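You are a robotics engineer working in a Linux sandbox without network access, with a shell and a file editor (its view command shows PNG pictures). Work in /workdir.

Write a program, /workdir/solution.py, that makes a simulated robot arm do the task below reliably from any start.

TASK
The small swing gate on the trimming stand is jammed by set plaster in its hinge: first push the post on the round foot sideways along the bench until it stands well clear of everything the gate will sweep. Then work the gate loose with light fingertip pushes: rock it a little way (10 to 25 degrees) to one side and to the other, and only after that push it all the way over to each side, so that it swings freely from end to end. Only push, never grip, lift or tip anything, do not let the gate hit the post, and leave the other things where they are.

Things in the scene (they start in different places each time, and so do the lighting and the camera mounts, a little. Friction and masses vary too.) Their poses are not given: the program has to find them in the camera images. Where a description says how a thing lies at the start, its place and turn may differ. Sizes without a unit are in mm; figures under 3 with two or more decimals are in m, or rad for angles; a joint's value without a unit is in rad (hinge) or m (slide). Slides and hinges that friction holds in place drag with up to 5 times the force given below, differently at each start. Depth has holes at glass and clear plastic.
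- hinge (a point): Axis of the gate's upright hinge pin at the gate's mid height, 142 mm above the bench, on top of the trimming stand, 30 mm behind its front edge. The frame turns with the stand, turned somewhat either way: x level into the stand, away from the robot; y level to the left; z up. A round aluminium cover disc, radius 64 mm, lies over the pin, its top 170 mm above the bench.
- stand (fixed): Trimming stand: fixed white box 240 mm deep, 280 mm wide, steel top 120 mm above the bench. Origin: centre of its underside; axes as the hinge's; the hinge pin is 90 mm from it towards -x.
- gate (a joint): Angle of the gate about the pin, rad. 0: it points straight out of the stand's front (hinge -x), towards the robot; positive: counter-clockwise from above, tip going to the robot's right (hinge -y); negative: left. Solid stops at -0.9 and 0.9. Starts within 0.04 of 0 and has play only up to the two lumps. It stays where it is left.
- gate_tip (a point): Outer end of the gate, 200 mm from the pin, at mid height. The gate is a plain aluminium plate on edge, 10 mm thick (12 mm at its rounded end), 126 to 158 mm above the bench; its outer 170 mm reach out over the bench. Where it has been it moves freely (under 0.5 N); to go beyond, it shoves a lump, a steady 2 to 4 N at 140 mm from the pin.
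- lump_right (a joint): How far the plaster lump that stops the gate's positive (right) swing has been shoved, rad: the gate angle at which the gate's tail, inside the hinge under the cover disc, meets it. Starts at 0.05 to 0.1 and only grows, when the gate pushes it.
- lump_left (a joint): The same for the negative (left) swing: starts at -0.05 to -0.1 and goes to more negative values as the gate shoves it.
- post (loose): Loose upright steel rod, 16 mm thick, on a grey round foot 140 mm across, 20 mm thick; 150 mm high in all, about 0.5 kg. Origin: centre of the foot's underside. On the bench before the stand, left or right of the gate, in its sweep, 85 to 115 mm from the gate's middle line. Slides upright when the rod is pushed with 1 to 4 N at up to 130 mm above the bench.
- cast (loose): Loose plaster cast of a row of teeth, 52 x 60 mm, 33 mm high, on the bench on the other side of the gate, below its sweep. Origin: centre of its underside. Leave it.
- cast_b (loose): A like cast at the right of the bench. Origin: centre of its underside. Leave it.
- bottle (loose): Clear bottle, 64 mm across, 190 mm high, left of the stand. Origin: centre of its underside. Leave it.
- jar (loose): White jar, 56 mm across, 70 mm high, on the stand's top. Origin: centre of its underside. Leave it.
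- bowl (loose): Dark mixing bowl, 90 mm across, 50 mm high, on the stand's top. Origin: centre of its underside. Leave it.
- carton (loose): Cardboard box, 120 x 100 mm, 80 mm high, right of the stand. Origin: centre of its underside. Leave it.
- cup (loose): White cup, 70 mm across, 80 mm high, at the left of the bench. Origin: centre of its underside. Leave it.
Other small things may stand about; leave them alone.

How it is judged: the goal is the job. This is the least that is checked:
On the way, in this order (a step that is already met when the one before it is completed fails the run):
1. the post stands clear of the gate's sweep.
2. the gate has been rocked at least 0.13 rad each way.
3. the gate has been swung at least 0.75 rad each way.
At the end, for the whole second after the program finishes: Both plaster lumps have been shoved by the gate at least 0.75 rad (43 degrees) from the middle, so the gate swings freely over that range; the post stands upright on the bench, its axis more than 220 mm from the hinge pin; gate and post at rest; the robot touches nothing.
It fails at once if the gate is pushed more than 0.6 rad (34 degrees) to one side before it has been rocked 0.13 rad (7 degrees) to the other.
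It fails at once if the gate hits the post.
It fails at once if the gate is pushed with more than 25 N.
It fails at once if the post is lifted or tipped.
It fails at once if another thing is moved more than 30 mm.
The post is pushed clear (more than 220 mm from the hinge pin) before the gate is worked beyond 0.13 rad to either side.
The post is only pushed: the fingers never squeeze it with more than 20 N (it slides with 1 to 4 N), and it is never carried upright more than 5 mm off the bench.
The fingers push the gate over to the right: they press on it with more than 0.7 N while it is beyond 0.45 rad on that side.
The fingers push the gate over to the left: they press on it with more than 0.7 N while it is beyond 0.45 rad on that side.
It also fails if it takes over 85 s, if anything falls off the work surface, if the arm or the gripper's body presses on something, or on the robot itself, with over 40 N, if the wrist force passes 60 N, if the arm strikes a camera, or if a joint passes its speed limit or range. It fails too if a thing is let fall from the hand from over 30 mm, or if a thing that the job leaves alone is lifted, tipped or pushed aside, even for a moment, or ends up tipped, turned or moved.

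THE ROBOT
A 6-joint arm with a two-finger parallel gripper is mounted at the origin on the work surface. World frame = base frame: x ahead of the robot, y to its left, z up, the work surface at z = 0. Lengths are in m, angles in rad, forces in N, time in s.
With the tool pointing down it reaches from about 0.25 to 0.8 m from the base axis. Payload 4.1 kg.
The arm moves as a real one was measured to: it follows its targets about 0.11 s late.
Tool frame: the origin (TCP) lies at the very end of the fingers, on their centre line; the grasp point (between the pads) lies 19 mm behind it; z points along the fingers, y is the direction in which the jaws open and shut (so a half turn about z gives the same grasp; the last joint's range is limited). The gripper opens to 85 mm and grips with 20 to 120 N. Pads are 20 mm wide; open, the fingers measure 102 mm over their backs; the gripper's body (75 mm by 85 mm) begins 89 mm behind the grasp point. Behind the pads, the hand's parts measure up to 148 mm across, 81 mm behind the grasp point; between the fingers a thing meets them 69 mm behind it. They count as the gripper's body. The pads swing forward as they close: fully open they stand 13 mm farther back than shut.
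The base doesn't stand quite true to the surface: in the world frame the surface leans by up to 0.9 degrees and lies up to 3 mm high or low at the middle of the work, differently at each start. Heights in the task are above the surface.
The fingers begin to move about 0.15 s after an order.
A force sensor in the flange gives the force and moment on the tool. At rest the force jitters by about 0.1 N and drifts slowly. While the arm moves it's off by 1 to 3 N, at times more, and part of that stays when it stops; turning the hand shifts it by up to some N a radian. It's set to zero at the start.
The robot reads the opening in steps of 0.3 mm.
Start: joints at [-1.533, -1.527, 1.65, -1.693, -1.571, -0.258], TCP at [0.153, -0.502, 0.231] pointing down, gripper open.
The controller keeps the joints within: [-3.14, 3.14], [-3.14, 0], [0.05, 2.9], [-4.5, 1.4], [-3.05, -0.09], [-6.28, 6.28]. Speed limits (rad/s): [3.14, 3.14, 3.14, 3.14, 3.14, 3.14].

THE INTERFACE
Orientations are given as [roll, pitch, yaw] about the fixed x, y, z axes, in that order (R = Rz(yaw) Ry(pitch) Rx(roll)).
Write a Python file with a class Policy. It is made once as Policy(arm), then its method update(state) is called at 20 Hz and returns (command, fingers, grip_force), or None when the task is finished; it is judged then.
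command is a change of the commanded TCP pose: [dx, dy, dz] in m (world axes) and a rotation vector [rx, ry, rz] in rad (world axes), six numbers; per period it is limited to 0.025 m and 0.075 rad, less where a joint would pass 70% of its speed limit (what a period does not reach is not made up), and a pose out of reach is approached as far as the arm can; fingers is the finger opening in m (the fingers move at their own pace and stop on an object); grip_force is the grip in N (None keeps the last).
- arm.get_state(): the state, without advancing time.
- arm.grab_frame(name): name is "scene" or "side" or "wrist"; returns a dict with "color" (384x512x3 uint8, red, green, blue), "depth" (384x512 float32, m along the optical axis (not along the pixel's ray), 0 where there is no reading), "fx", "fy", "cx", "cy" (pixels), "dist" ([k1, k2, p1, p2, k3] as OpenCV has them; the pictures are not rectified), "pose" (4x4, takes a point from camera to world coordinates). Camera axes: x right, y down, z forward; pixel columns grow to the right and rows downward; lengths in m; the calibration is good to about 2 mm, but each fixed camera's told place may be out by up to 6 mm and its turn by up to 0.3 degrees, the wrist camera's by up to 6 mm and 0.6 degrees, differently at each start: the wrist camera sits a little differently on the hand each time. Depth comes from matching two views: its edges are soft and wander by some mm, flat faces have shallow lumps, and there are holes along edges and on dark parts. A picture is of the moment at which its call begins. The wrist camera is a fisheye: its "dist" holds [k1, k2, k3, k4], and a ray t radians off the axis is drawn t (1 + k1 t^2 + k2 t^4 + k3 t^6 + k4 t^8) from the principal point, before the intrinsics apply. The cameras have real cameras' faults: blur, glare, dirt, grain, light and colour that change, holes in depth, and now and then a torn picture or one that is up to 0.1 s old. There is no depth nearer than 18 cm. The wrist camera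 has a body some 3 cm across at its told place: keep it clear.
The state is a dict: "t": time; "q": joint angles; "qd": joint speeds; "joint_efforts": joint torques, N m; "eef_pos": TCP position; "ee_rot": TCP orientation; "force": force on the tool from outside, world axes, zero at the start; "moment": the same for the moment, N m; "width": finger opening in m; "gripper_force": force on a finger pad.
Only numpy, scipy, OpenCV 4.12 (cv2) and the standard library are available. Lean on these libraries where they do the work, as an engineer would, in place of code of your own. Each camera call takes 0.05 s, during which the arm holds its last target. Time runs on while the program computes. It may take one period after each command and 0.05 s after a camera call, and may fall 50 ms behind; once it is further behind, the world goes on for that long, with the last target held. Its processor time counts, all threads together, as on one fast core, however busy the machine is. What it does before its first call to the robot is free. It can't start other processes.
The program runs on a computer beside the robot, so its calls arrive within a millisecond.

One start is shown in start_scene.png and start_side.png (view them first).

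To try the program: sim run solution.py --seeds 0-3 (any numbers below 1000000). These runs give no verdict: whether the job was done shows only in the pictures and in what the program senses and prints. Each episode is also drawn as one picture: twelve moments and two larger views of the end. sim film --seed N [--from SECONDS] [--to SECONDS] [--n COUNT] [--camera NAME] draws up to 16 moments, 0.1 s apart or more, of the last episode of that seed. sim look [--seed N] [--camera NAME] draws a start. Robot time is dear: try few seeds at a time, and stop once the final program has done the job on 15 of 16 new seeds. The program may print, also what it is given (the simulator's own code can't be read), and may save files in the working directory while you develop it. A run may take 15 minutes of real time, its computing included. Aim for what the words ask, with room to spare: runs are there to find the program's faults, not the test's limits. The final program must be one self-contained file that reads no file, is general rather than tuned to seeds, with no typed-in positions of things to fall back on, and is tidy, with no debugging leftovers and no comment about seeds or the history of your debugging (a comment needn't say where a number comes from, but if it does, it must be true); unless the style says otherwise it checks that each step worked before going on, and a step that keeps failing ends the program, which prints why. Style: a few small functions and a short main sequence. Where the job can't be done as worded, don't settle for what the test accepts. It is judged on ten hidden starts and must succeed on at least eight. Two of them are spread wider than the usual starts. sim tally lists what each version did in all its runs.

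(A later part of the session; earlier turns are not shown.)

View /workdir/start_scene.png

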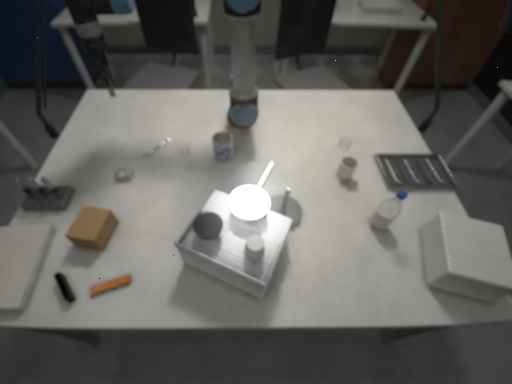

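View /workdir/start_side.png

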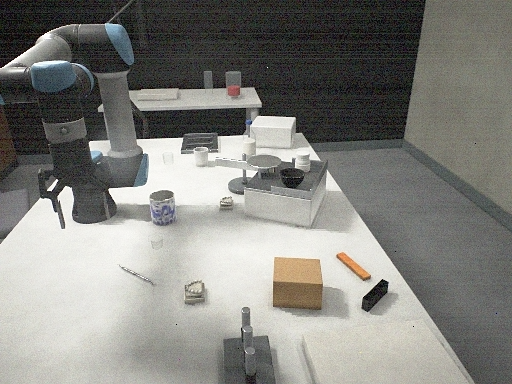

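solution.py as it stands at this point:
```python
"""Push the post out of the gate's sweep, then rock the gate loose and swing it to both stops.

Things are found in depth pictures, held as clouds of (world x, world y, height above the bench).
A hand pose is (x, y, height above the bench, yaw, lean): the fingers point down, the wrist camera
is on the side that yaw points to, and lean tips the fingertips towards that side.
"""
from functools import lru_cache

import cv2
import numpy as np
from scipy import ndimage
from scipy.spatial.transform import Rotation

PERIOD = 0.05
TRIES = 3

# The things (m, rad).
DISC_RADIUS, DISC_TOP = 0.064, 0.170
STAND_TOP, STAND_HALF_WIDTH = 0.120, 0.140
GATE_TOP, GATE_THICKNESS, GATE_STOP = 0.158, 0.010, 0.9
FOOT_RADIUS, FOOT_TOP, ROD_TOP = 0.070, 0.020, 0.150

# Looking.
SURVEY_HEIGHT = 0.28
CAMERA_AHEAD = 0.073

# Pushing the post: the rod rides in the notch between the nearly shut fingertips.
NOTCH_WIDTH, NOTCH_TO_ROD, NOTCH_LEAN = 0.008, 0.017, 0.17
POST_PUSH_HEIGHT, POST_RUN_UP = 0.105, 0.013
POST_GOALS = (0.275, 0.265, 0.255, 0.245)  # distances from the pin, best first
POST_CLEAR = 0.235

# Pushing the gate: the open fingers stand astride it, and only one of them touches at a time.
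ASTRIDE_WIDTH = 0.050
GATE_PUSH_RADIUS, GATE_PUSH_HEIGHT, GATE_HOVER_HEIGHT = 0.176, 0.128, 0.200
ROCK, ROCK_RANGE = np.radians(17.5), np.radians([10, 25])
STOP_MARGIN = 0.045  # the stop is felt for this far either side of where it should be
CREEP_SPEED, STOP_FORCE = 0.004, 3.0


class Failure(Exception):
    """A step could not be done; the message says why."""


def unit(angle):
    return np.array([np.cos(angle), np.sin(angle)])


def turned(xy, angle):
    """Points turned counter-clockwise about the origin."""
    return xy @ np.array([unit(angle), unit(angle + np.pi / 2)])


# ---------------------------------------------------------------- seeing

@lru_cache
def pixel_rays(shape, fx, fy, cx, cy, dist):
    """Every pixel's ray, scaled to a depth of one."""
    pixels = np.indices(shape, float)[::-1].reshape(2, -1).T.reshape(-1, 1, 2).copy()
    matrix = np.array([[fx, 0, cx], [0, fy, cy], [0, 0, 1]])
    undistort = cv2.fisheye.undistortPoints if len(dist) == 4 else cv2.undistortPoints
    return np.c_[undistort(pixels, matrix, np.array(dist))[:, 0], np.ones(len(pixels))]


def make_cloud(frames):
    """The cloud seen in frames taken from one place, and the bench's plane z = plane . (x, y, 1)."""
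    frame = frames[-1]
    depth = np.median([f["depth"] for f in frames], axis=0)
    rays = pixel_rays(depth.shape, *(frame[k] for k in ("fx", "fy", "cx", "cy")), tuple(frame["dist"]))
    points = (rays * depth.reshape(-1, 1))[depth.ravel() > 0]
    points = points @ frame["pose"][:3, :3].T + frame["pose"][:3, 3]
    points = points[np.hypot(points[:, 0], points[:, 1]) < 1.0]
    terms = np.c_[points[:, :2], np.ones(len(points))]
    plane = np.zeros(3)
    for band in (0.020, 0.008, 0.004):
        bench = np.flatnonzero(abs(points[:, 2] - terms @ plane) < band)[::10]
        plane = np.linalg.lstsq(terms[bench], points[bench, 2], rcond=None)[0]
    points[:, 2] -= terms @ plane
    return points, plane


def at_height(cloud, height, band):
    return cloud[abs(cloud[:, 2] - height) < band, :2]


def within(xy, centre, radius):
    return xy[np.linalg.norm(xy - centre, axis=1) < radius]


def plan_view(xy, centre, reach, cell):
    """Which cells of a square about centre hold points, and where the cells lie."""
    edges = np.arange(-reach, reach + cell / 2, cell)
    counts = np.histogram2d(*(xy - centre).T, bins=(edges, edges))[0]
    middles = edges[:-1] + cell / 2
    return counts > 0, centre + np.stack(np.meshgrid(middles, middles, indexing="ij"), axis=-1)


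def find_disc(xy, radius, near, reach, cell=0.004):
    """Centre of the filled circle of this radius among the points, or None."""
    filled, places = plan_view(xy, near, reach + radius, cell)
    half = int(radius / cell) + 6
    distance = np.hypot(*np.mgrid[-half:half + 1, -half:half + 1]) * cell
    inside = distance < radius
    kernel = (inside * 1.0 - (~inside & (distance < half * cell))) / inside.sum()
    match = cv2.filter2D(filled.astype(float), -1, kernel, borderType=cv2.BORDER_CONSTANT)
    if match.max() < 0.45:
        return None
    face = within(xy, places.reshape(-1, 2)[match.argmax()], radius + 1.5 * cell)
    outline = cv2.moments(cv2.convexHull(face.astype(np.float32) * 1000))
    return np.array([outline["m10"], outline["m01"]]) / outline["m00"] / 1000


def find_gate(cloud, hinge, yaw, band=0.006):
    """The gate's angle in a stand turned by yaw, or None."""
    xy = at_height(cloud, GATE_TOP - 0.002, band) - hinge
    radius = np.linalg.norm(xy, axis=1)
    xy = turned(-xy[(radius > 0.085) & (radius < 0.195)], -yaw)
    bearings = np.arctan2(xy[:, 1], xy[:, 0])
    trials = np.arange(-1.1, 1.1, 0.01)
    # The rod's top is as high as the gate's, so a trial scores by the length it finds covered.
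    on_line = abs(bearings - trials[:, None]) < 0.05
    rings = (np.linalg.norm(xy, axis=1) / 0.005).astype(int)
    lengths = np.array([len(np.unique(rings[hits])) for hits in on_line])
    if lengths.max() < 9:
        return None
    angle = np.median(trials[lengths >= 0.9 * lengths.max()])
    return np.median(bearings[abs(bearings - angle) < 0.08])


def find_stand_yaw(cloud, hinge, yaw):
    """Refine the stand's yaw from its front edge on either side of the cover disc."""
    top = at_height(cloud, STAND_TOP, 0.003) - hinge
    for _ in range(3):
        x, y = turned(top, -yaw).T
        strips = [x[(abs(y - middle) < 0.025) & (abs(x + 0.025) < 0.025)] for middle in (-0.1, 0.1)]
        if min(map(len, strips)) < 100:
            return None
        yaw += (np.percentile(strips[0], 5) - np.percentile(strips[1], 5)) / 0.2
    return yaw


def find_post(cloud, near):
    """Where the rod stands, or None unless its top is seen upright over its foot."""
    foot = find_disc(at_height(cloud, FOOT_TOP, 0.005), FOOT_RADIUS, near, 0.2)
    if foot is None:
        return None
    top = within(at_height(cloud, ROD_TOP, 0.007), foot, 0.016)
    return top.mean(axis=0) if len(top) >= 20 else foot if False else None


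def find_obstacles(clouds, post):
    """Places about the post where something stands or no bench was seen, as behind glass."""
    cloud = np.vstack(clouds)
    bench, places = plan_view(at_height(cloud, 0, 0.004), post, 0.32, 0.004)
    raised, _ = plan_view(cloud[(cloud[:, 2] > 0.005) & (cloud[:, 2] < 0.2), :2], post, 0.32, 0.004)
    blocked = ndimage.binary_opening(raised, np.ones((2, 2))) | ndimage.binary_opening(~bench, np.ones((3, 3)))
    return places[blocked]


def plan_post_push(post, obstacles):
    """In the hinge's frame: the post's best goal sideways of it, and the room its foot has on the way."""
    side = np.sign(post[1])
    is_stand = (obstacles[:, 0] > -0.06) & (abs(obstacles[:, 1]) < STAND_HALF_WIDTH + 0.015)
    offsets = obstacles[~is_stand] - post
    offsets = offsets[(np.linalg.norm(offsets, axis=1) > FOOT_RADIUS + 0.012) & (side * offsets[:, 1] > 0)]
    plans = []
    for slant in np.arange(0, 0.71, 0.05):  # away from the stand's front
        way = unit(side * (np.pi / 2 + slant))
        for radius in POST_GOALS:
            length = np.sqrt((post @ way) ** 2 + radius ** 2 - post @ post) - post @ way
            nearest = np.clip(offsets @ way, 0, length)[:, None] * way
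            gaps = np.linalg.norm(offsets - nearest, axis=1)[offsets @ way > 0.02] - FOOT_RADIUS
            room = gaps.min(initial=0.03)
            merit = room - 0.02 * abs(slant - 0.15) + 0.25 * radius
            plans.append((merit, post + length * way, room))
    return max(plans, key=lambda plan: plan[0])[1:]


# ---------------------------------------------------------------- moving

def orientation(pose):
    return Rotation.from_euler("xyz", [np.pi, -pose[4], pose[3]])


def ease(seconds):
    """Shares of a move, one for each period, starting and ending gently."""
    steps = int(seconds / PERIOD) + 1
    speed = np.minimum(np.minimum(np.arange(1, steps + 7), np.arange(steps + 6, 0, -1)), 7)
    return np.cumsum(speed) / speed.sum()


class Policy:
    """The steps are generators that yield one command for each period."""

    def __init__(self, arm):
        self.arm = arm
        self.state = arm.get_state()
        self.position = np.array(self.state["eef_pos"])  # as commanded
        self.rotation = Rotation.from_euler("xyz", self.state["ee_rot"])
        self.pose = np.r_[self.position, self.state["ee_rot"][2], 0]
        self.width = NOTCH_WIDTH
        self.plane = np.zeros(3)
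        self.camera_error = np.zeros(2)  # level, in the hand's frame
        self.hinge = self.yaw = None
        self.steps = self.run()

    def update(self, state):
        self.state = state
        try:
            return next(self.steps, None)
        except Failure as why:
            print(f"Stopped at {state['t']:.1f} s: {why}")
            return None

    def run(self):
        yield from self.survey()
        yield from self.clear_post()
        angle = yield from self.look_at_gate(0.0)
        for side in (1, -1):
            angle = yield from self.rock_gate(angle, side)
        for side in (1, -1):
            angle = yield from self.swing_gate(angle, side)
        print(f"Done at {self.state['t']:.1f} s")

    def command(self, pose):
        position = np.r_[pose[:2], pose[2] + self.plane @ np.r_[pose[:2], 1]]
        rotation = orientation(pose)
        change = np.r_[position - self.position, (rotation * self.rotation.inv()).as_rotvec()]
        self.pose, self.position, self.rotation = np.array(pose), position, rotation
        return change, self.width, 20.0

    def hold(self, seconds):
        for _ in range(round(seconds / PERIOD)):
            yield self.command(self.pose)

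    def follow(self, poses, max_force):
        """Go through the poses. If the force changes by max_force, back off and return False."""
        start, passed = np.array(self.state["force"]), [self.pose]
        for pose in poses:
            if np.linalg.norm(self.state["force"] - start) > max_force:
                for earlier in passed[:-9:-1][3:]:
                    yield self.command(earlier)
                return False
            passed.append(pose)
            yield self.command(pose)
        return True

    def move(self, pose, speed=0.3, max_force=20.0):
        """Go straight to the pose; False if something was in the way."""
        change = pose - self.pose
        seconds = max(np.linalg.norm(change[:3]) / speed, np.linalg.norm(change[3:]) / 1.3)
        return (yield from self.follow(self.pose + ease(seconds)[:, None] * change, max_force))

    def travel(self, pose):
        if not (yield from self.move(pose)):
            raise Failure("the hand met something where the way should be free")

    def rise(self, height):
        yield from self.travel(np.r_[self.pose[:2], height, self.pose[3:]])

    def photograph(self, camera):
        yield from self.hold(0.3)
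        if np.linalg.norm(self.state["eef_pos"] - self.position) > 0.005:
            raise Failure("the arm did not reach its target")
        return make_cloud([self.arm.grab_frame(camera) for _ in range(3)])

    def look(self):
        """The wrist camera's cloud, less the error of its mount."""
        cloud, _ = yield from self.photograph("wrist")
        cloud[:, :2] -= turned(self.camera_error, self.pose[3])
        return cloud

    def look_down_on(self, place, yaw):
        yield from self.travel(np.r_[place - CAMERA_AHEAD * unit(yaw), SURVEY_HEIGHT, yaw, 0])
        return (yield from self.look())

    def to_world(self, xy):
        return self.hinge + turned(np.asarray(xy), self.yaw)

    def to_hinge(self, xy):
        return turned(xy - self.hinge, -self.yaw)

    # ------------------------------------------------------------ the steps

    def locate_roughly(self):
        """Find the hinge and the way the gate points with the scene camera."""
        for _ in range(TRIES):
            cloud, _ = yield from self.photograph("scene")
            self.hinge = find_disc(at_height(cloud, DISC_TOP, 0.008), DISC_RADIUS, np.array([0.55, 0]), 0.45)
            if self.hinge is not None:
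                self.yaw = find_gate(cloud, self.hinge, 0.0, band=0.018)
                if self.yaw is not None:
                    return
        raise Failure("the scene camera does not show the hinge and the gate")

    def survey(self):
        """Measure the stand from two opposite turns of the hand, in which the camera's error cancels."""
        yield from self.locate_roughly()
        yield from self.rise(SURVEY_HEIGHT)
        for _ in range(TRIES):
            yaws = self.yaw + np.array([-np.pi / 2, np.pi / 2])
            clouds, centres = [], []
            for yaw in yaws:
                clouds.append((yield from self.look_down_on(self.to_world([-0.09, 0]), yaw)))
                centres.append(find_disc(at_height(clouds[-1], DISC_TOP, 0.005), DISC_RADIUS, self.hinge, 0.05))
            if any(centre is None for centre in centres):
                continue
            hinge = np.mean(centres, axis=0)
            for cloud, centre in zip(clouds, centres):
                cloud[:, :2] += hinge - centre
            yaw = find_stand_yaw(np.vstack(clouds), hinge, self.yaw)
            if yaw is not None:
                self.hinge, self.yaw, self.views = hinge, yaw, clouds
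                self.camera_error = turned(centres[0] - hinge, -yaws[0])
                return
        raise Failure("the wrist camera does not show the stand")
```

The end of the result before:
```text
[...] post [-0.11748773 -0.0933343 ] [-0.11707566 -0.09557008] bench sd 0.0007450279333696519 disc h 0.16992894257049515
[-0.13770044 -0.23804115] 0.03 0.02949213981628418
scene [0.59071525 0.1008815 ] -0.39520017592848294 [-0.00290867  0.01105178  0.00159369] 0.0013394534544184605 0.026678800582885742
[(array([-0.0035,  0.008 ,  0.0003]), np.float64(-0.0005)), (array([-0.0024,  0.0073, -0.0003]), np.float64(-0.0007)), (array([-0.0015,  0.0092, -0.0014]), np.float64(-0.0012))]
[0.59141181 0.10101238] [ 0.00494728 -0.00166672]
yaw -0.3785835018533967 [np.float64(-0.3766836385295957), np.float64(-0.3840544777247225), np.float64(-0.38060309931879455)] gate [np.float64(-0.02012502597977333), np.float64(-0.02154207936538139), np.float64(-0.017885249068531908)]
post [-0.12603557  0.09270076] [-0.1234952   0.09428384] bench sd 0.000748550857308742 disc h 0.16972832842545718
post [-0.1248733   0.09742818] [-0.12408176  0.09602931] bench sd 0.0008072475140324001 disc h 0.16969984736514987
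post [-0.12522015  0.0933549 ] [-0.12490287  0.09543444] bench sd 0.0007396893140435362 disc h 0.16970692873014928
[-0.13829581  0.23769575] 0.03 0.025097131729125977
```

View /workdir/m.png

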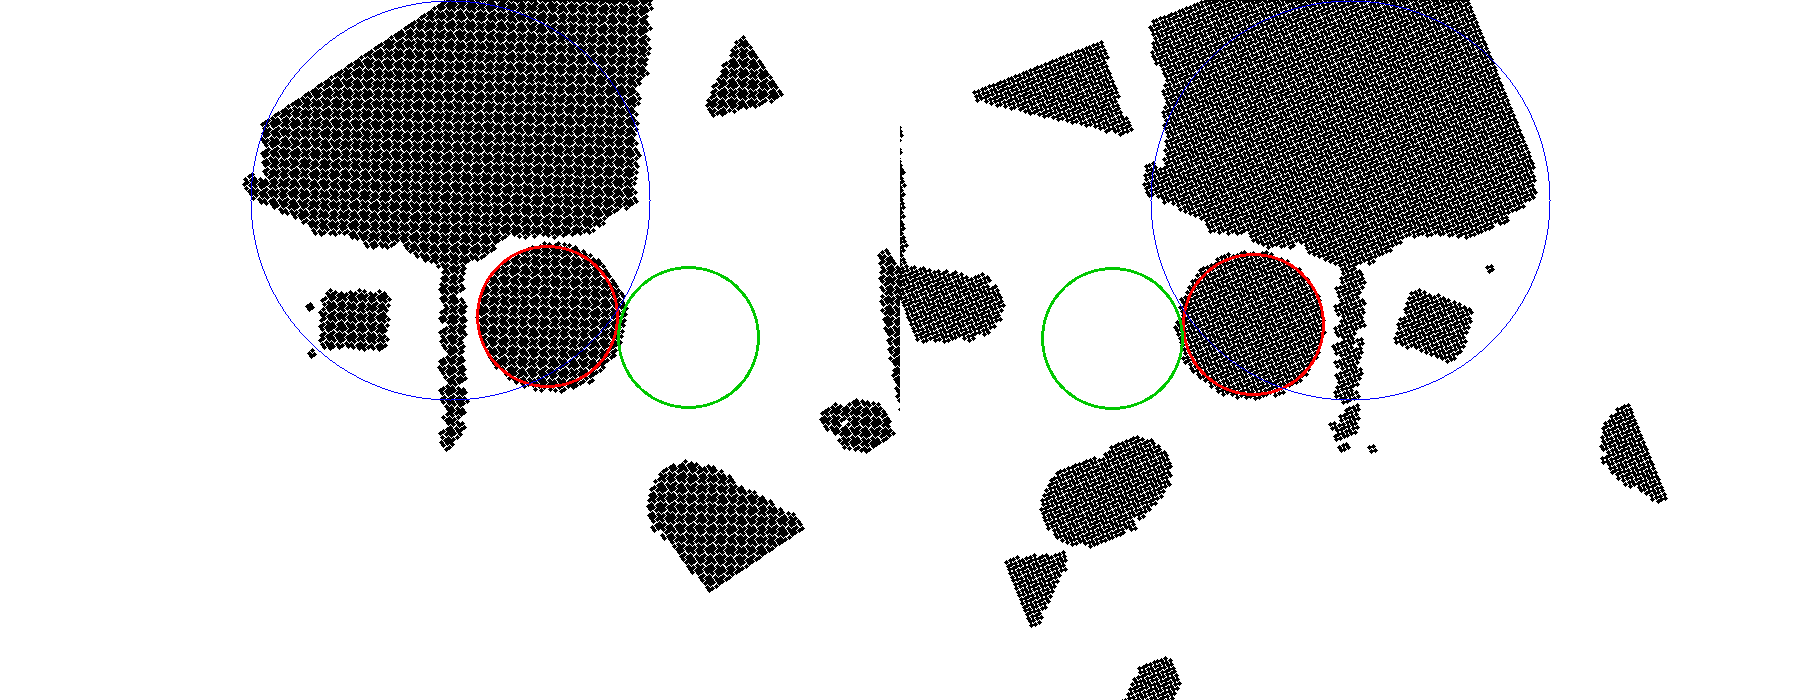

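```bash
cd /workdir; python3 - <<'E'
s=open('solution.py').read()
s=s.replace("if len(top) >= 20 else foot if False else None","if len(top) >= 20 else None")
s=s.replace("raised, _ = plan_view(cloud[(cloud[:, 2] > 0.005) & (cloud[:, 2] < 0.2), :2], post, 0.32, 0.004)","raised, _ = plan_view(at_height(cloud, 0.020, 0.015), post, 0.32, 0.004)")
a=s.index("    def look(self):"); b=s.index("    def to_world")
s=s[:a]+'''    def look_from(self, pose):
        """The wrist camera's cloud from this pose, less the error of its mount, and the bench's plane."""
        yield from self.travel(pose)
        cloud, plane = yield from self.photograph("wrist")
        cloud[:, :2] -= turned(self.camera_error, pose[3])
        return cloud, plane

'''+s[b:]
s=s.replace('''def orientation(pose):''','''def camera_over(place, yaw):
    return np.r_[place - CAMERA_AHEAD * unit(yaw), SURVEY_HEIGHT, yaw, 0]


def raised_to(pose, height):
    return np.r_[pose[:2], height, pose[3:]]


def orientation(pose):''')
s=s.replace('''        yield from self.travel(np.r_[self.pose[:2], height, self.pose[3:]])''','''        yield from self.travel(raised_to(self.pose, height))''')
s=s.replace('''        self.hinge = self.yaw = None
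''','''        self.hinge = self.yaw = None  # of the stand
        self.views = []  # clouds from the survey
''')
s=s[:s.index("    def survey(self):")]+'''    def survey(self):
        """Measure the stand from two opposite turns of the hand, in which the camera's error cancels."""
        yield from self.locate_roughly()
        yield from self.rise(SURVEY_HEIGHT)
        yaws = self.yaw + np.array([-np.pi / 2, np.pi / 2])
        for _ in range(TRIES):
            looks = []
            for yaw in yaws:
                looks.append((yield from self.look_from(camera_over(self.to_world([-0.09, 0]), yaw))))
            clouds, planes = zip(*looks)
            centres = [find_disc(at_height(c, DISC_TOP, 0.005), DISC_RADIUS, self.hinge, 0.05) for c in clouds]
            if all(centre is not None for centre in centres):
                hinge = np.mean(centres, axis=0)
                for cloud, centre in zip(clouds, centres):
                    cloud[:, :2] += hinge - centre
                yaw = find_stand_yaw(np.vstack(clouds), hinge, self.yaw)
                if yaw is not None:
                    self.hinge, self.yaw, self.views = hinge, yaw, list(clouds)
                    self.plane = np.mean(planes, axis=0)
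                    self.camera_error = turned(centres[0] - hinge, -yaws[0])
                    return
            yaws = yaws[::-1]
        raise Failure("the wrist camera does not show the stand")

    def look_at_post(self, near):
        """Where the post stands and what is about it, in the hinge's frame."""
        for shift in ([0, 0], [-0.02, 0.02], [0, -0.02]):
            cloud, _ = yield from self.look_from(camera_over(self.to_world(near + shift), self.yaw))
            post = find_post(cloud, self.to_world(near))
            if post is not None:
                return self.to_hinge(post), self.to_hinge(find_obstacles(self.views + [cloud], post))
        raise Failure("the post is not seen standing upright")

    def push_post(self, post, goal):
        way = (goal - post) / np.linalg.norm(goal - post)
        yaw = self.yaw + np.arctan2(way[1], way[0])

        def behind(rod, gap):
            return np.r_[self.to_world(rod - (NOTCH_TO_ROD + gap) * way), POST_PUSH_HEIGHT, yaw, NOTCH_LEAN]

        start = behind(post, POST_RUN_UP)
        yield from self.travel(raised_to(start, GATE_HOVER_HEIGHT + 0.02))
        if (yield from self.move(start, 0.1, max_force=7.0)):
            yield from self.move(behind(post, -0.003), 0.025, max_force=15.0)
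            yield from self.move(behind(goal, 0), 0.05, max_force=15.0)
            yield from self.move(self.pose - np.r_[0.015 * unit(yaw), 0, 0, 0], 0.08)
        yield from self.rise(GATE_HOVER_HEIGHT + 0.02)

    def clear_post(self):
        post, obstacles = yield from self.look_at_post(np.array([-0.125, 0]))
        for _ in range(TRIES):
            goal, room = plan_post_push(post, obstacles)
            if room < 0:
                raise Failure("there is no free way to push the post along")
            yield from self.push_post(post, goal)
            post, obstacles = yield from self.look_at_post(goal)
            print(f"The post stands {1000 * np.linalg.norm(post):.0f} mm from the pin")
            if np.linalg.norm(post) > POST_CLEAR:
                return
        raise Failure("the post does not go clear of the gate's sweep")

    def astride(self, angle, side=0, height=GATE_PUSH_HEIGHT):
        """The pose astride the gate at this angle: midway, or with the pad that pushes it to side on it."""
        yaw = self.yaw + angle
        offset = side * (ASTRIDE_WIDTH - GATE_THICKNESS) / 2
        return np.r_[self.hinge + turned(np.array([-GATE_PUSH_RADIUS, offset]), yaw), height, yaw, 0]

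    def look_at_gate(self, expected):
        self.width = ASTRIDE_WIDTH
        for attempt in range(TRIES):
            cloud, _ = yield from self.look_from(self.astride(expected, 0, GATE_HOVER_HEIGHT + 0.04 * attempt))
            angle = find_gate(cloud, self.hinge, self.yaw)
            if angle is not None:
                print(f"The gate is at {np.degrees(angle):.1f} degrees")
                return angle
        raise Failure("the wrist camera does not show the gate")

    def gate_angle_felt(self):
        return self.pose[3] - self.yaw

    def creep_to_stop(self, side):
        """Push on slowly until the force rises above the plaster's steady drag; False if it never does."""
        forces = []
        for angle in np.arange(GATE_STOP - STOP_MARGIN, GATE_STOP + STOP_MARGIN,
                               CREEP_SPEED * PERIOD / GATE_PUSH_RADIUS):
            forces.append(side * self.state["force"] @ unit(self.pose[3] + np.pi / 2))
            if len(forces) > 5 and forces[-1] - np.median(forces[-30:]) > STOP_FORCE:
                return True
            yield self.command(self.astride(side * angle, side))
        return False

    def push_gate(self, angle, goal, to_stop=False):
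        """Push the gate from angle to goal, let go, and return the angle at which it is then seen."""
        side = np.sign(goal - angle)
        yield from self.travel(self.astride(angle, 0, GATE_HOVER_HEIGHT))
        if (yield from self.move(self.astride(angle), 0.15, max_force=7.0)):
            yield from self.move(self.astride(angle, side), 0.06)
            angles = angle + (goal - angle) * ease(abs(goal - angle) * GATE_PUSH_RADIUS / 0.07)
            arrived = yield from self.follow([self.astride(a, side) for a in angles], max_force=21.0)
            if arrived and to_stop:
                print("stop felt", (yield from self.creep_to_stop(side)), self.gate_angle_felt())
            yield from self.move(self.astride(self.gate_angle_felt()), 0.1, max_force=30.0)
        return (yield from self.look_at_gate(self.gate_angle_felt()))

    def rock_gate(self, angle, side):
        for _ in range(TRIES):
            angle = yield from self.push_gate(angle, side * ROCK)
            if side * angle > ROCK_RANGE[0]:
                return angle
        raise Failure("the gate does not rock")

    def swing_gate(self, angle, side):
        for _ in range(TRIES):
            angle = yield from self.push_gate(angle, side * (GATE_STOP - STOP_MARGIN), to_stop=True)
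            if side * angle > GATE_STOP - STOP_MARGIN:
                return angle
        raise Failure("the gate does not go all the way over")
'''
open('solution.py','w').write(s)
E
cat > tail.py <<'E'

import pickle, os
_P=Policy
class Policy(_P):
    def __init__(s,arm):
        s.log=[]; s.frames=[]
        class A:
            get_state=arm.get_state
            def grab_frame(_,n):
                f=arm.grab_frame(n); s.frames.append((n,f)); return f
        super().__init__(A())
    def update(s,st):
        r=super().update(st)
        g=s.steps; names=[]
        while g is not None and hasattr(g,'gi_code'):
            names.append(g.gi_code.co_name); g=g.gi_yieldfrom
        s.log.append((st,s.pose.copy(),s.position.copy(),names))
        if r is None:
            n='data/r%d.pkl'%len(os.listdir('data')); print(n,s.hinge,s.yaw,s.camera_error,s.plane)
            pickle.dump(dict(log=s.log,frames=s.frames,hinge=s.hinge,yaw=s.yaw),open(n,'wb'))
        return r
E
cat solution.py tail.py > dev.py; sim run dev.py --seeds 4
```

```text
seed 4: stopped at 0.00 s: the program stopped with an error, or used up its computing time (0.0 s)
  peaks (forces smoothed over 0.04 s; joint_speed as a share of its limit): {'wrist_N': 0.0, 'joint_speed': 0.0}
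  printed:
    Traceback (most recent call last):
      File "/workdir/dev.py", line 429, in __init__
        super().__init__(A())
        ~~~~~~~~~~~~~~~~^^^^^
      File "/workdir/dev.py", line 205, in __init__
        self.state = arm.get_state()
                     ~~~~~~~~~~~~~^^
    TypeError: make.<locals>.<lambda>() takes 0 positional arguments but 1 was given
1 run
```

```bash
cd /workdir; sed -i 's/get_state=arm.get_state/get_state=staticmethod(arm.get_state)/' tail.py; cat solution.py tail.py > dev.py; sim run dev.py --seeds 4
```

```text
seed 4: ran (35.25 s)
  peaks (forces smoothed over 0.04 s; joint_speed as a share of its limit): {'wrist_N': 8.49, 'joint_speed': 0.47}
  printed:
    The post stands 274 mm from the pin
    The gate is at 0.6 degrees
    The gate is at 9.1 degrees
    The gate is at 9.1 degrees
    The gate is at 9.1 degrees
    Stopped at 33.8 s: the gate does not rock
    data/r3.pkl [ 0.64713172 -0.05483329] -0.589988267338769 [0.00138798 0.00087755] [-0.01170204 -0.0056896   0.00502397]
seed 4 drawn, picture: /workdir/pics/film_5_4.png
1 run
```

```bash
cd /workdir; cat > show.py <<'E'
import pickle,sys,numpy as np
D=pickle.load(open(sys.argv[1],'rb')); t0,t1,k=float(sys.argv[2]),float(sys.argv[3]),int(sys.argv[4])
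for st,pose,pos,names in D['log'][::k]:
    if t0<=st['t']<=t1:
        y=st['ee_rot'][2]; c,s=np.cos(y),np.sin(y); F=st['force']
        print('%5.2f a=%6.3f z=%.3f err=%5.1f Fx=%6.2f Fy=%6.2f Fz=%6.2f w=%.4f g=%.2f'%(st['t'],pose[3]-D['yaw'],pose[2],1000*np.linalg.norm(pos-st['eef_pos']),F[0]*c+F[1]*s,-F[0]*s+F[1]*c,F[2],st['width'],st['gripper_force']),'/'.join(names[2:]))
E
python3 show.py data/r3.pkl 12 28 2
```

View /workdir/pics/film_5_4.png

```text
12.00 a=-1.721 z=0.130 err= 15.5 Fx= -2.73 Fy= -0.89 Fz=  0.47 w=0.0080 g=0.00 push_post/move/follow
12.10 a=-1.721 z=0.120 err= 15.5 Fx= -2.97 Fy= -1.64 Fz=  0.89 w=0.0080 g=0.00 push_post/move/follow
12.20 a=-1.721 z=0.112 err= 13.4 Fx= -3.36 Fy= -1.80 Fz=  0.27 w=0.0080 g=0.00 push_post/move/follow
12.30 a=-1.721 z=0.107 err=  9.4 Fx= -2.83 Fy= -1.78 Fz=  0.22 w=0.0080 g=0.00 push_post/move/follow
12.40 a=-1.721 z=0.105 err=  5.0 Fx= -3.33 Fy= -1.95 Fz=  0.52 w=0.0080 g=0.00 push_post/move/follow
12.50 a=-1.721 z=0.105 err=  1.4 Fx= -3.17 Fy= -2.01 Fz=  0.25 w=0.0080 g=0.00 push_post/move/follow
12.60 a=-1.721 z=0.105 err=  1.5 Fx= -3.50 Fy= -2.48 Fz=  0.25 w=0.0080 g=0.00 push_post/move/follow
12.70 a=-1.721 z=0.105 err=  2.6 Fx= -3.16 Fy= -2.42 Fz=  1.22 w=0.0080 g=0.00 push_post/move/follow
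12.80 a=-1.721 z=0.105 err=  3.5 Fx= -2.78 Fy= -1.71 Fz=  0.37 w=0.0080 g=0.00 push_post/move/follow
12.90 a=-1.721 z=0.105 err=  3.8 Fx= -3.43 Fy= -2.22 Fz=  0.39 w=0.0080 g=0.00 push_post/move/follow
13.00 a=-1.721 z=0.105 err=  3.8 Fx= -3.65 Fy= -1.99 Fz=  0.60 w=0.0080 g=0.00 push_post/move/follow
13.10 a=-1.721 z=0.105 err=  3.6 Fx= -3.55 Fy= -2.39 Fz=  0.26 w=0.0080 g=0.00 push_post/move/follow
13.20 a=-1.721 z=0.105 err=  2.8 Fx= -4.22 Fy= -2.37 Fz=  1.01 w=0.0080 g=0.00 push_post/move/follow
13.30 a=-1.721 z=0.105 err=  1.8 Fx= -3.97 Fy= -2.00 Fz=  0.93 w=0.0080 g=0.00 push_post/move/follow
13.40 a=-1.721 z=0.105 err=  1.1 Fx= -4.55 Fy= -2.04 Fz=  0.57 w=0.0080 g=0.40 push_post/move/follow
13.50 a=-1.721 z=0.105 err=  2.3 Fx= -5.09 Fy= -2.34 Fz= -0.09 w=0.0080 g=0.62 push_post/move/follow
13.60 a=-1.721 z=0.105 err=  4.3 Fx= -5.58 Fy= -2.27 Fz=  0.47 w=0.0080 g=0.67 push_post/move/follow
13.70 a=-1.721 z=0.105 err=  6.5 Fx= -5.52 Fy= -2.66 Fz= -0.25 w=0.0080 g=0.68 push_post/move/follow
13.80 a=-1.721 z=0.105 err=  7.6 Fx= -5.46 Fy= -1.80 Fz= -0.37 w=0.0080 g=0.65 push_post/move/follow
13.90 a=-1.721 z=0.105 err=  7.9 Fx= -5.43 Fy= -2.40 Fz= -0.10 w=0.0080 g=0.60 push_post/move/follow
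14.00 a=-1.721 z=0.105 err=  7.9 Fx= -5.66 Fy= -1.89 Fz=  0.47 w=0.0080 g=0.59 push_post/move/follow
14.10 a=-1.721 z=0.105 err=  7.9 Fx= -5.07 Fy= -2.21 Fz= -0.43 w=0.0080 g=0.58 push_post/move/follow
14.20 a=-1.721 z=0.105 err=  7.9 Fx= -4.75 Fy= -1.96 Fz= -0.23 w=0.0080 g=0.57 push_post/move/follow
14.30 a=-1.721 z=0.105 err=  7.9 Fx= -4.59 Fy= -2.39 Fz= -0.80 w=0.0080 g=0.56 push_post/move/follow
14.40 a=-1.721 z=0.105 err=  7.9 Fx= -5.15 Fy= -1.72 Fz= -0.91 w=0.0080 g=0.56 push_post/move/follow
14.50 a=-1.721 z=0.105 err=  7.9 Fx= -4.85 Fy= -2.42 Fz=  0.31 w=0.0080 g=0.55 push_post/move/follow
14.60 a=-1.721 z=0.105 err=  7.9 Fx= -4.44 Fy= -1.44 Fz= -0.35 w=0.0080 g=0.54 push_post/move/follow
14.70 a=-1.721 z=0.105 err=  7.9 Fx= -4.47 Fy= -2.52 Fz= -0.83 w=0.0080 g=0.54 push_post/move/follow
14.80 a=-1.721 z=0.105 err=  7.9 Fx= -4.52 Fy= -1.30 Fz= -0.03 w=0.0080 g=0.54 push_post/move/follow
14.90 a=-1.721 z=0.105 err=  7.9 Fx= -4.97 Fy= -1.92 Fz= -1.12 w=0.0080 g=0.55 push_post/move/follow
15.00 a=-1.721 z=0.105 err=  7.9 Fx= -4.27 Fy= -2.13 Fz= -0.85 w=0.0080 g=0.54 push_post/move/follow
15.10 a=-1.721 z=0.105 err=  7.9 Fx= -4.63 Fy= -1.78 Fz= -1.02 w=0.0080 g=0.56 push_post/move/follow
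15.20 a=-1.721 z=0.105 err=  7.9 Fx= -4.70 Fy= -1.73 Fz= -0.48 w=0.0080 g=0.54 push_post/move/follow
15.30 a=-1.721 z=0.105 err=  7.9 Fx= -5.38 Fy= -2.16 Fz= -1.36 w=0.0080 g=0.54 push_post/move/follow
15.40 a=-1.721 z=0.105 err=  7.9 Fx= -4.16 Fy= -2.28 Fz= -0.52 w=0.0080 g=0.56 push_post/move/follow
15.50 a=-1.721 z=0.105 err=  7.9 Fx= -4.44 Fy= -2.13 Fz= -1.12 w=0.0080 g=0.55 push_post/move/follow
15.60 a=-1.721 z=0.105 err=  7.9 Fx= -4.98 Fy= -2.53 Fz= -0.12 w=0.0080 g=0.54 push_post/move/follow
15.70 a=-1.721 z=0.105 err=  7.9 Fx= -4.46 Fy= -2.53 Fz= -0.63 w=0.0080 g=0.55 push_post/move/follow
15.80 a=-1.721 z=0.105 err=  7.9 Fx= -4.81 Fy= -2.56 Fz= -0.16 w=0.0080 g=0.55 push_post/move/follow
15.90 a=-1.721 z=0.105 err=  7.9 Fx= -4.66 Fy= -1.82 Fz= -0.61 w=0.0080 g=0.55 push_post/move/follow
16.00 a=-1.721 z=0.105 err=  7.9 Fx= -4.47 Fy= -1.92 Fz= -1.27 w=0.0080 g=0.56 push_post/move/follow
16.10 a=-1.721 z=0.105 err=  7.9 Fx= -4.41 Fy= -2.32 Fz= -1.02 w=0.0080 g=0.56 push_post/move/follow
16.20 a=-1.721 z=0.105 err=  7.5 Fx= -4.33 Fy= -2.74 Fz= -1.45 w=0.0080 g=0.57 push_post/move/follow
16.30 a=-1.721 z=0.105 err=  5.9 Fx= -3.59 Fy= -1.92 Fz= -1.17 w=0.0080 g=0.54 push_post/move/follow
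16.40 a=-1.721 z=0.105 err=  3.8 Fx= -4.61 Fy= -2.16 Fz= -0.06 w=0.0080 g=0.53 push_post/move/follow
16.50 a=-1.721 z=0.105 err=  1.1 Fx= -5.08 Fy= -2.27 Fz= -0.26 w=0.0080 g=0.53 push_post/move/follow
16.60 a=-1.721 z=0.105 err=  2.4 Fx= -5.25 Fy= -2.26 Fz= -0.93 w=0.0080 g=0.51 push_post/move/follow
16.70 a=-1.721 z=0.105 err=  5.7 Fx= -3.42 Fy= -1.69 Fz=  0.43 w=0.0080 g=0.00 push_post/move/follow
16.80 a=-1.721 z=0.105 err=  6.8 Fx= -2.79 Fy= -1.67 Fz=  0.36 w=0.0080 g=0.00 push_post/move/follow
16.90 a=-1.721 z=0.105 err=  4.9 Fx= -2.25 Fy= -2.43 Fz=  0.43 w=0.0080 g=0.00 push_post/move/follow
17.00 a=-1.721 z=0.107 err=  2.8 Fx= -2.61 Fy= -2.70 Fz=  0.50 w=0.0080 g=0.00 push_post/rise/travel/move/follow
17.10 a=-1.721 z=0.117 err= 11.5 Fx= -2.84 Fy= -2.36 Fz= -0.61 w=0.0080 g=0.00 push_post/rise/travel/move/follow
17.20 a=-1.721 z=0.136 err= 23.8 Fx= -3.49 Fy= -1.53 Fz= -0.68 w=0.0080 g=0.00 push_post/rise/travel/move/follow
17.30 a=-1.721 z=0.163 err= 36.5 Fx= -3.19 Fy= -2.96 Fz= -1.12 w=0.0080 g=0.00 push_post/rise/travel/move/follow
17.40 a=-1.721 z=0.189 err= 41.1 Fx= -3.03 Fy= -1.24 Fz= -1.15 w=0.0080 g=0.00 push_post/rise/travel/move/follow
17.50 a=-1.721 z=0.208 err= 32.9 Fx= -3.64 Fy= -2.46 Fz=  1.15 w=0.0080 g=0.00 push_post/rise/travel/move/follow
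17.60 a=-1.721 z=0.218 err= 20.8 Fx= -3.16 Fy= -1.98 Fz=  1.12 w=0.0080 g=0.00 push_post/rise/travel/move/follow
17.70 a=-1.712 z=0.220 err=  8.4 Fx= -3.70 Fy= -2.44 Fz=  0.97 w=0.0080 g=0.00 look_at_post/look_from/travel/move/follow
17.80 a=-1.666 z=0.222 err=  4.3 Fx= -3.33 Fy= -1.96 Fz=  1.08 w=0.0080 g=0.00 look_at_post/look_from/travel/move/follow
17.90 a=-1.584 z=0.225 err=  6.5 Fx= -3.94 Fy= -1.96 Fz= -0.74 w=0.0080 g=0.00 look_at_post/look_from/travel/move/follow
18.00 a=-1.466 z=0.229 err=  9.8 Fx= -3.35 Fy= -1.33 Fz= -1.04 w=0.0080 g=0.00 look_at_post/look_from/travel/move/follow
18.10 a=-1.338 z=0.233 err= 11.5 Fx= -2.85 Fy= -0.73 Fz=  0.08 w=0.0080 g=0.00 look_at_post/look_from/travel/move/follow
18.20 a=-1.211 z=0.238 err= 11.8 Fx= -2.17 Fy= -0.46 Fz= -0.19 w=0.0080 g=0.00 look_at_post/look_from/travel/move/follow
18.30 a=-1.083 z=0.242 err= 11.8 Fx= -0.80 Fy= -0.50 Fz= -1.44 w=0.0080 g=0.00 look_at_post/look_from/travel/move/follow
18.40 a=-0.956 z=0.247 err= 11.8 Fx= -1.69 Fy= -1.01 Fz=  0.35 w=0.0080 g=0.00 look_at_post/look_from/travel/move/follow
18.50 a=-0.829 z=0.251 err= 11.8 Fx= -1.13 Fy= -0.08 Fz= -0.50 w=0.0080 g=0.00 look_at_post/look_from/travel/move/follow
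18.60 a=-0.701 z=0.256 err= 11.8 Fx= -0.94 Fy=  0.16 Fz= -0.08 w=0.0080 g=0.00 look_at_post/look_from/travel/move/follow
18.70 a=-0.574 z=0.260 err= 11.9 Fx= -0.92 Fy=  0.25 Fz=  0.00 w=0.0080 g=0.00 look_at_post/look_from/travel/move/follow
18.80 a=-0.446 z=0.264 err= 11.9 Fx=  0.50 Fy=  0.90 Fz= -0.57 w=0.0080 g=0.00 look_at_post/look_from/travel/move/follow
18.90 a=-0.319 z=0.269 err= 11.9 Fx=  1.02 Fy=  0.16 Fz=  0.38 w=0.0080 g=0.00 look_at_post/look_from/travel/move/follow
19.00 a=-0.191 z=0.273 err= 11.9 Fx=  1.13 Fy=  0.84 Fz=  0.63 w=0.0080 g=0.00 look_at_post/look_from/travel/move/follow
19.10 a=-0.091 z=0.277 err= 10.3 Fx=  2.04 Fy=  1.11 Fz= -0.10 w=0.0080 g=0.00 look_at_post/look_from/travel/move/follow
19.20 a=-0.027 z=0.279 err=  7.3 Fx=  2.34 Fy=  0.08 Fz= -0.24 w=0.0080 g=0.00 look_at_post/look_from/travel/move/follow
19.30 a= 0.000 z=0.280 err=  3.9 Fx=  3.10 Fy=  0.74 Fz= -0.28 w=0.0080 g=0.00 look_at_post/look_from/travel/move/follow
19.40 a= 0.000 z=0.280 err=  1.1 Fx=  2.18 Fy=  0.58 Fz=  0.44 w=0.0080 g=0.00 look_at_post/look_from/photograph/hold
19.50 a= 0.000 z=0.280 err=  0.2 Fx=  2.59 Fy=  0.99 Fz=  0.32 w=0.0080 g=0.00 look_at_post/look_from/photograph/hold
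19.60 a= 0.000 z=0.280 err=  0.1 Fx=  2.35 Fy=  1.24 Fz=  0.03 w=0.0080 g=0.00 look_at_post/look_from/photograph/hold
19.85 a= 0.000 z=0.278 err=  6.3 Fx=  2.31 Fy=  0.75 Fz= -0.04 w=0.0080 g=0.00 look_from/travel/move/follow
19.95 a= 0.000 z=0.273 err= 18.1 Fx=  1.63 Fy=  0.08 Fz= -0.08 w=0.0080 g=0.00 look_from/travel/move/follow
20.05 a= 0.000 z=0.266 err= 31.2 Fx=  2.80 Fy= -1.02 Fz=  0.74 w=0.0213 g=0.00 look_from/travel/move/follow
20.15 a= 0.000 z=0.256 err= 42.4 Fx=  1.89 Fy= -0.09 Fz=  1.40 w=0.0365 g=0.00 look_from/travel/move/follow
20.25 a= 0.000 z=0.247 err= 45.9 Fx=  2.29 Fy=  0.22 Fz=  0.83 w=0.0496 g=0.00 look_from/travel/move/follow
20.35 a= 0.000 z=0.238 err= 46.6 Fx=  1.45 Fy=  0.14 Fz=  0.61 w=0.0501 g=0.00 look_from/travel/move/follow
20.45 a= 0.000 z=0.228 err= 46.6 Fx=  2.53 Fy=  0.40 Fz=  1.02 w=0.0501 g=0.00 look_from/travel/move/follow
20.55 a= 0.000 z=0.219 err= 46.7 Fx=  3.42 Fy= -0.49 Fz=  0.54 w=0.0501 g=0.00 look_from/travel/move/follow
20.65 a= 0.000 z=0.210 err= 44.5 Fx=  2.09 Fy=  0.75 Fz=  0.14 w=0.0501 g=0.00 look_from/travel/move/follow
20.75 a= 0.000 z=0.204 err= 34.7 Fx=  2.58 Fy=  0.74 Fz= -0.40 w=0.0501 g=0.00 look_from/travel/move/follow
20.85 a= 0.000 z=0.201 err= 21.9 Fx=  2.60 Fy= -0.13 Fz=  0.16 w=0.0501 g=0.00 look_from/travel/move/follow
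20.95 a= 0.000 z=0.200 err=  8.7 Fx=  1.86 Fy=  0.96 Fz= -0.00 w=0.0501 g=0.00 look_from/photograph/hold
21.05 a= 0.000 z=0.200 err=  1.7 Fx=  2.15 Fy=  0.35 Fz= -0.09 w=0.0501 g=0.00 look_from/photograph/hold
21.15 a= 0.000 z=0.200 err=  0.3 Fx=  1.38 Fy= -0.31 Fz=  1.12 w=0.0501 g=0.00 look_from/photograph/hold
21.25 a= 0.001 z=0.200 err=  0.1 Fx=  1.82 Fy= -0.29 Fz=  0.98 w=0.0501 g=0.00 push_gate/travel/move/follow
21.50 a= 0.004 z=0.200 err=  0.6 Fx=  1.70 Fy= -0.13 Fz=  0.74 w=0.0501 g=0.00 push_gate/travel/move/follow
21.60 a= 0.009 z=0.200 err=  1.1 Fx=  1.59 Fy=  0.01 Fz=  1.00 w=0.0501 g=0.00 push_gate/travel/move/follow
21.70 a= 0.011 z=0.200 err=  0.8 Fx=  1.95 Fy=  0.45 Fz=  1.25 w=0.0501 g=0.00 push_gate/travel/move/follow
21.80 a= 0.011 z=0.197 err=  3.1 Fx=  2.19 Fy=  0.66 Fz=  1.38 w=0.0501 g=0.00 push_gate/move/follow
21.90 a= 0.011 z=0.190 err=  8.8 Fx=  2.43 Fy=  0.56 Fz=  1.29 w=0.0501 g=0.00 push_gate/move/follow
22.00 a= 0.011 z=0.178 err= 15.1 Fx=  2.62 Fy=  1.27 Fz=  0.94 w=0.0501 g=0.00 push_gate/move/follow
22.10 a= 0.011 z=0.164 err= 20.5 Fx=  1.99 Fy=  0.26 Fz=  1.38 w=0.0501 g=0.00 push_gate/move/follow
22.20 a= 0.011 z=0.150 err= 22.0 Fx=  2.64 Fy=  1.21 Fz=  0.53 w=0.0501 g=0.00 push_gate/move/follow
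22.30 a= 0.011 z=0.138 err= 19.2 Fx=  2.61 Fy=  0.41 Fz= -0.33 w=0.0501 g=0.00 push_gate/move/follow
22.40 a= 0.011 z=0.131 err= 13.5 Fx=  2.88 Fy=  1.05 Fz=  0.67 w=0.0501 g=0.00 push_gate/move/follow
22.50 a= 0.011 z=0.128 err=  7.2 Fx=  2.50 Fy=  0.76 Fz= -0.30 w=0.0501 g=0.00 push_gate/move/follow
22.60 a= 0.011 z=0.128 err=  2.3 Fx=  2.63 Fy=  0.43 Fz= -0.12 w=0.0501 g=0.00 push_gate/move/follow
22.70 a= 0.011 z=0.128 err=  3.5 Fx=  2.54 Fy=  0.44 Fz=  0.24 w=0.0501 g=0.00 push_gate/move/follow
22.80 a= 0.011 z=0.128 err=  6.0 Fx=  1.87 Fy=  0.13 Fz=  0.50 w=0.0501 g=0.00 push_gate/move/follow
22.90 a= 0.011 z=0.128 err=  7.7 Fx=  3.03 Fy=  0.36 Fz=  0.22 w=0.0501 g=0.00 push_gate/move/follow
23.00 a= 0.011 z=0.128 err=  6.5 Fx=  2.07 Fy=  0.48 Fz=  0.32 w=0.0501 g=0.00 push_gate/move/follow
23.10 a= 0.011 z=0.128 err=  4.2 Fx=  2.37 Fy=  0.46 Fz=  0.45 w=0.0501 g=0.00 push_gate/move/follow
23.20 a= 0.014 z=0.128 err=  1.2 Fx=  2.35 Fy=  0.12 Fz=  0.50 w=0.0501 g=0.00 push_gate/follow
23.30 a= 0.028 z=0.128 err=  2.4 Fx=  1.98 Fy= -0.03 Fz=  0.77 w=0.0501 g=0.00 push_gate/follow
23.40 a= 0.053 z=0.128 err=  5.7 Fx=  2.42 Fy=  0.35 Fz= -0.07 w=0.0501 g=0.00 push_gate/follow
23.50 a= 0.089 z=0.128 err=  8.7 Fx=  2.29 Fy=  1.20 Fz=  0.14 w=0.0501 g=0.00 push_gate/follow
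23.60 a= 0.129 z=0.128 err= 10.4 Fx=  2.54 Fy=  1.14 Fz= -0.91 w=0.0501 g=0.00 push_gate/follow
23.70 a= 0.168 z=0.128 err= 10.7 Fx=  2.63 Fy=  0.80 Fz=  0.10 w=0.0501 g=0.00 push_gate/follow
23.80 a= 0.207 z=0.128 err= 10.8 Fx=  3.42 Fy=  0.21 Fz=  0.75 w=0.0501 g=0.00 push_gate/follow
23.90 a= 0.247 z=0.128 err= 10.8 Fx=  3.43 Fy=  0.94 Fz=  0.02 w=0.0501 g=0.00 push_gate/follow
24.00 a= 0.277 z=0.128 err=  9.3 Fx=  2.83 Fy=  0.30 Fz=  0.63 w=0.0501 g=0.00 push_gate/follow
24.10 a= 0.297 z=0.128 err=  6.6 Fx=  3.80 Fy=  0.20 Fz= -0.14 w=0.0501 g=0.00 push_gate/follow
24.20 a= 0.305 z=0.128 err=  3.7 Fx=  4.43 Fy=  3.32 Fz= -0.05 w=0.0501 g=1.58 push_gate/follow
24.30 a= 0.305 z=0.128 err=  3.4 Fx=  5.57 Fy=  5.66 Fz= -0.92 w=0.0501 g=2.58 push_gate/move/follow
24.40 a= 0.305 z=0.128 err=  6.3 Fx=  3.77 Fy=  6.49 Fz= -0.12 w=0.0501 g=2.23 push_gate/move/follow
24.50 a= 0.305 z=0.128 err=  9.7 Fx=  1.28 Fy=  7.25 Fz= -0.13 w=0.0501 g=2.50 push_gate/move/follow
24.60 a= 0.305 z=0.128 err=  8.9 Fx= -1.16 Fy=  7.47 Fz=  0.26 w=0.0501 g=2.85 push_gate/move/follow
24.70 a= 0.305 z=0.128 err=  5.4 Fx= -0.93 Fy=  6.83 Fz=  0.70 w=0.0501 g=2.84 push_gate/move/follow
24.80 a= 0.305 z=0.134 err=  6.6 Fx= -0.83 Fy=  6.55 Fz= -1.10 w=0.0501 g=2.82 push_gate/look_at_gate/look_from/travel/move/follow
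24.90 a= 0.305 z=0.148 err= 17.5 Fx=  3.67 Fy=  5.93 Fz= -7.34 w=0.0501 g=2.72 push_gate/look_at_gate/look_from/travel/move/follow
25.00 a= 0.305 z=0.170 err= 29.8 Fx=  2.97 Fy=  4.42 Fz= -5.85 w=0.0501 g=2.62 push_gate/look_at_gate/look_from/travel/move/follow
25.10 a= 0.305 z=0.188 err= 30.3 Fx=  4.24 Fy=  3.17 Fz= -4.14 w=0.0501 g=2.14 push_gate/look_at_gate/look_from/travel/move/follow
25.20 a= 0.305 z=0.198 err= 20.0 Fx=  3.50 Fy=  0.06 Fz=  0.13 w=0.0501 g=0.00 push_gate/look_at_gate/look_from/travel/move/follow
25.30 a= 0.305 z=0.200 err=  7.8 Fx=  3.13 Fy= -0.35 Fz= -0.01 w=0.0501 g=0.00 push_gate/look_at_gate/look_from/photograph/hold
25.40 a= 0.305 z=0.200 err=  1.4 Fx=  3.33 Fy=  0.07 Fz=  0.20 w=0.0501 g=0.00 push_gate/look_at_gate/look_from/photograph/hold
25.50 a= 0.305 z=0.200 err=  0.2 Fx=  3.64 Fy= -0.32 Fz= -0.60 w=0.0501 g=0.00 push_gate/look_at_gate/look_from/photograph/hold
25.60 a= 0.300 z=0.200 err=  1.0 Fx=  3.48 Fy= -0.09 Fz= -0.28 w=0.0501 g=0.00 push_gate/travel/move/follow
25.85 a= 0.270 z=0.200 err=  5.8 Fx=  4.23 Fy= -0.25 Fz= -0.03 w=0.0501 g=0.00 push_gate/travel/move/follow
25.95 a= 0.217 z=0.200 err= 11.9 Fx=  3.25 Fy= -0.91 Fz=  0.44 w=0.0501 g=0.00 push_gate/travel/move/follow
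26.05 a= 0.176 z=0.200 err= 12.2 Fx=  3.51 Fy= -0.08 Fz= -0.04 w=0.0501 g=0.00 push_gate/travel/move/follow
26.15 a= 0.158 z=0.200 err=  7.2 Fx=  2.97 Fy=  0.84 Fz=  0.37 w=0.0501 g=0.00 push_gate/travel/move/follow
26.25 a= 0.158 z=0.197 err=  3.7 Fx=  2.96 Fy=  0.69 Fz= -0.12 w=0.0501 g=0.00 push_gate/move/follow
26.35 a= 0.158 z=0.190 err=  8.8 Fx=  2.09 Fy=  0.48 Fz=  0.02 w=0.0501 g=0.00 push_gate/move/follow
26.45 a= 0.158 z=0.178 err= 15.1 Fx=  2.26 Fy=  0.38 Fz=  1.11 w=0.0501 g=0.00 push_gate/move/follow
26.55 a= 0.158 z=0.164 err= 20.4 Fx=  2.97 Fy=  0.50 Fz=  1.59 w=0.0501 g=0.00 push_gate/move/follow
26.65 a= 0.158 z=0.150 err= 22.0 Fx=  2.96 Fy=  0.16 Fz= -0.08 w=0.0501 g=0.00 push_gate/move/follow
26.75 a= 0.158 z=0.138 err= 19.2 Fx=  3.40 Fy=  0.49 Fz=  0.03 w=0.0501 g=0.00 push_gate/move/follow
26.85 a= 0.158 z=0.131 err= 13.5 Fx=  2.64 Fy=  0.38 Fz= -0.38 w=0.0501 g=0.00 push_gate/move/follow
26.95 a= 0.158 z=0.128 err=  7.2 Fx=  2.41 Fy= -0.12 Fz= -0.15 w=0.0501 g=0.00 push_gate/move/follow
27.05 a= 0.158 z=0.128 err=  2.3 Fx=  2.48 Fy=  0.37 Fz=  0.61 w=0.0501 g=0.00 push_gate/move/follow
27.15 a= 0.158 z=0.128 err=  3.5 Fx=  3.06 Fy=  0.71 Fz=  0.91 w=0.0501 g=0.00 push_gate/move/follow
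27.25 a= 0.158 z=0.128 err=  6.0 Fx=  3.22 Fy= -0.08 Fz=  0.68 w=0.0501 g=0.00 push_gate/move/follow
27.35 a= 0.158 z=0.128 err=  7.7 Fx=  3.28 Fy=  0.37 Fz=  1.13 w=0.0501 g=0.00 push_gate/move/follow
27.45 a= 0.158 z=0.128 err=  6.5 Fx=  3.23 Fy= -0.65 Fz=  0.03 w=0.0501 g=0.00 push_gate/move/follow
27.55 a= 0.158 z=0.128 err=  4.2 Fx=  2.81 Fy= -0.02 Fz=  0.52 w=0.0501 g=0.00 push_gate/move/follow
27.65 a= 0.161 z=0.128 err=  1.2 Fx=  2.51 Fy= -0.14 Fz=  0.44 w=0.0501 g=0.00 push_gate/follow
27.75 a= 0.174 z=0.128 err=  2.3 Fx=  3.40 Fy= -0.15 Fz= -0.05 w=0.0501 g=0.00 push_gate/follow
27.85 a= 0.198 z=0.128 err=  5.3 Fx=  3.58 Fy= -0.09 Fz=  0.43 w=0.0501 g=0.00 push_gate/follow
27.95 a= 0.232 z=0.128 err=  8.2 Fx=  3.00 Fy=  0.31 Fz=  0.20 w=0.0501 g=0.00 push_gate/follow
```

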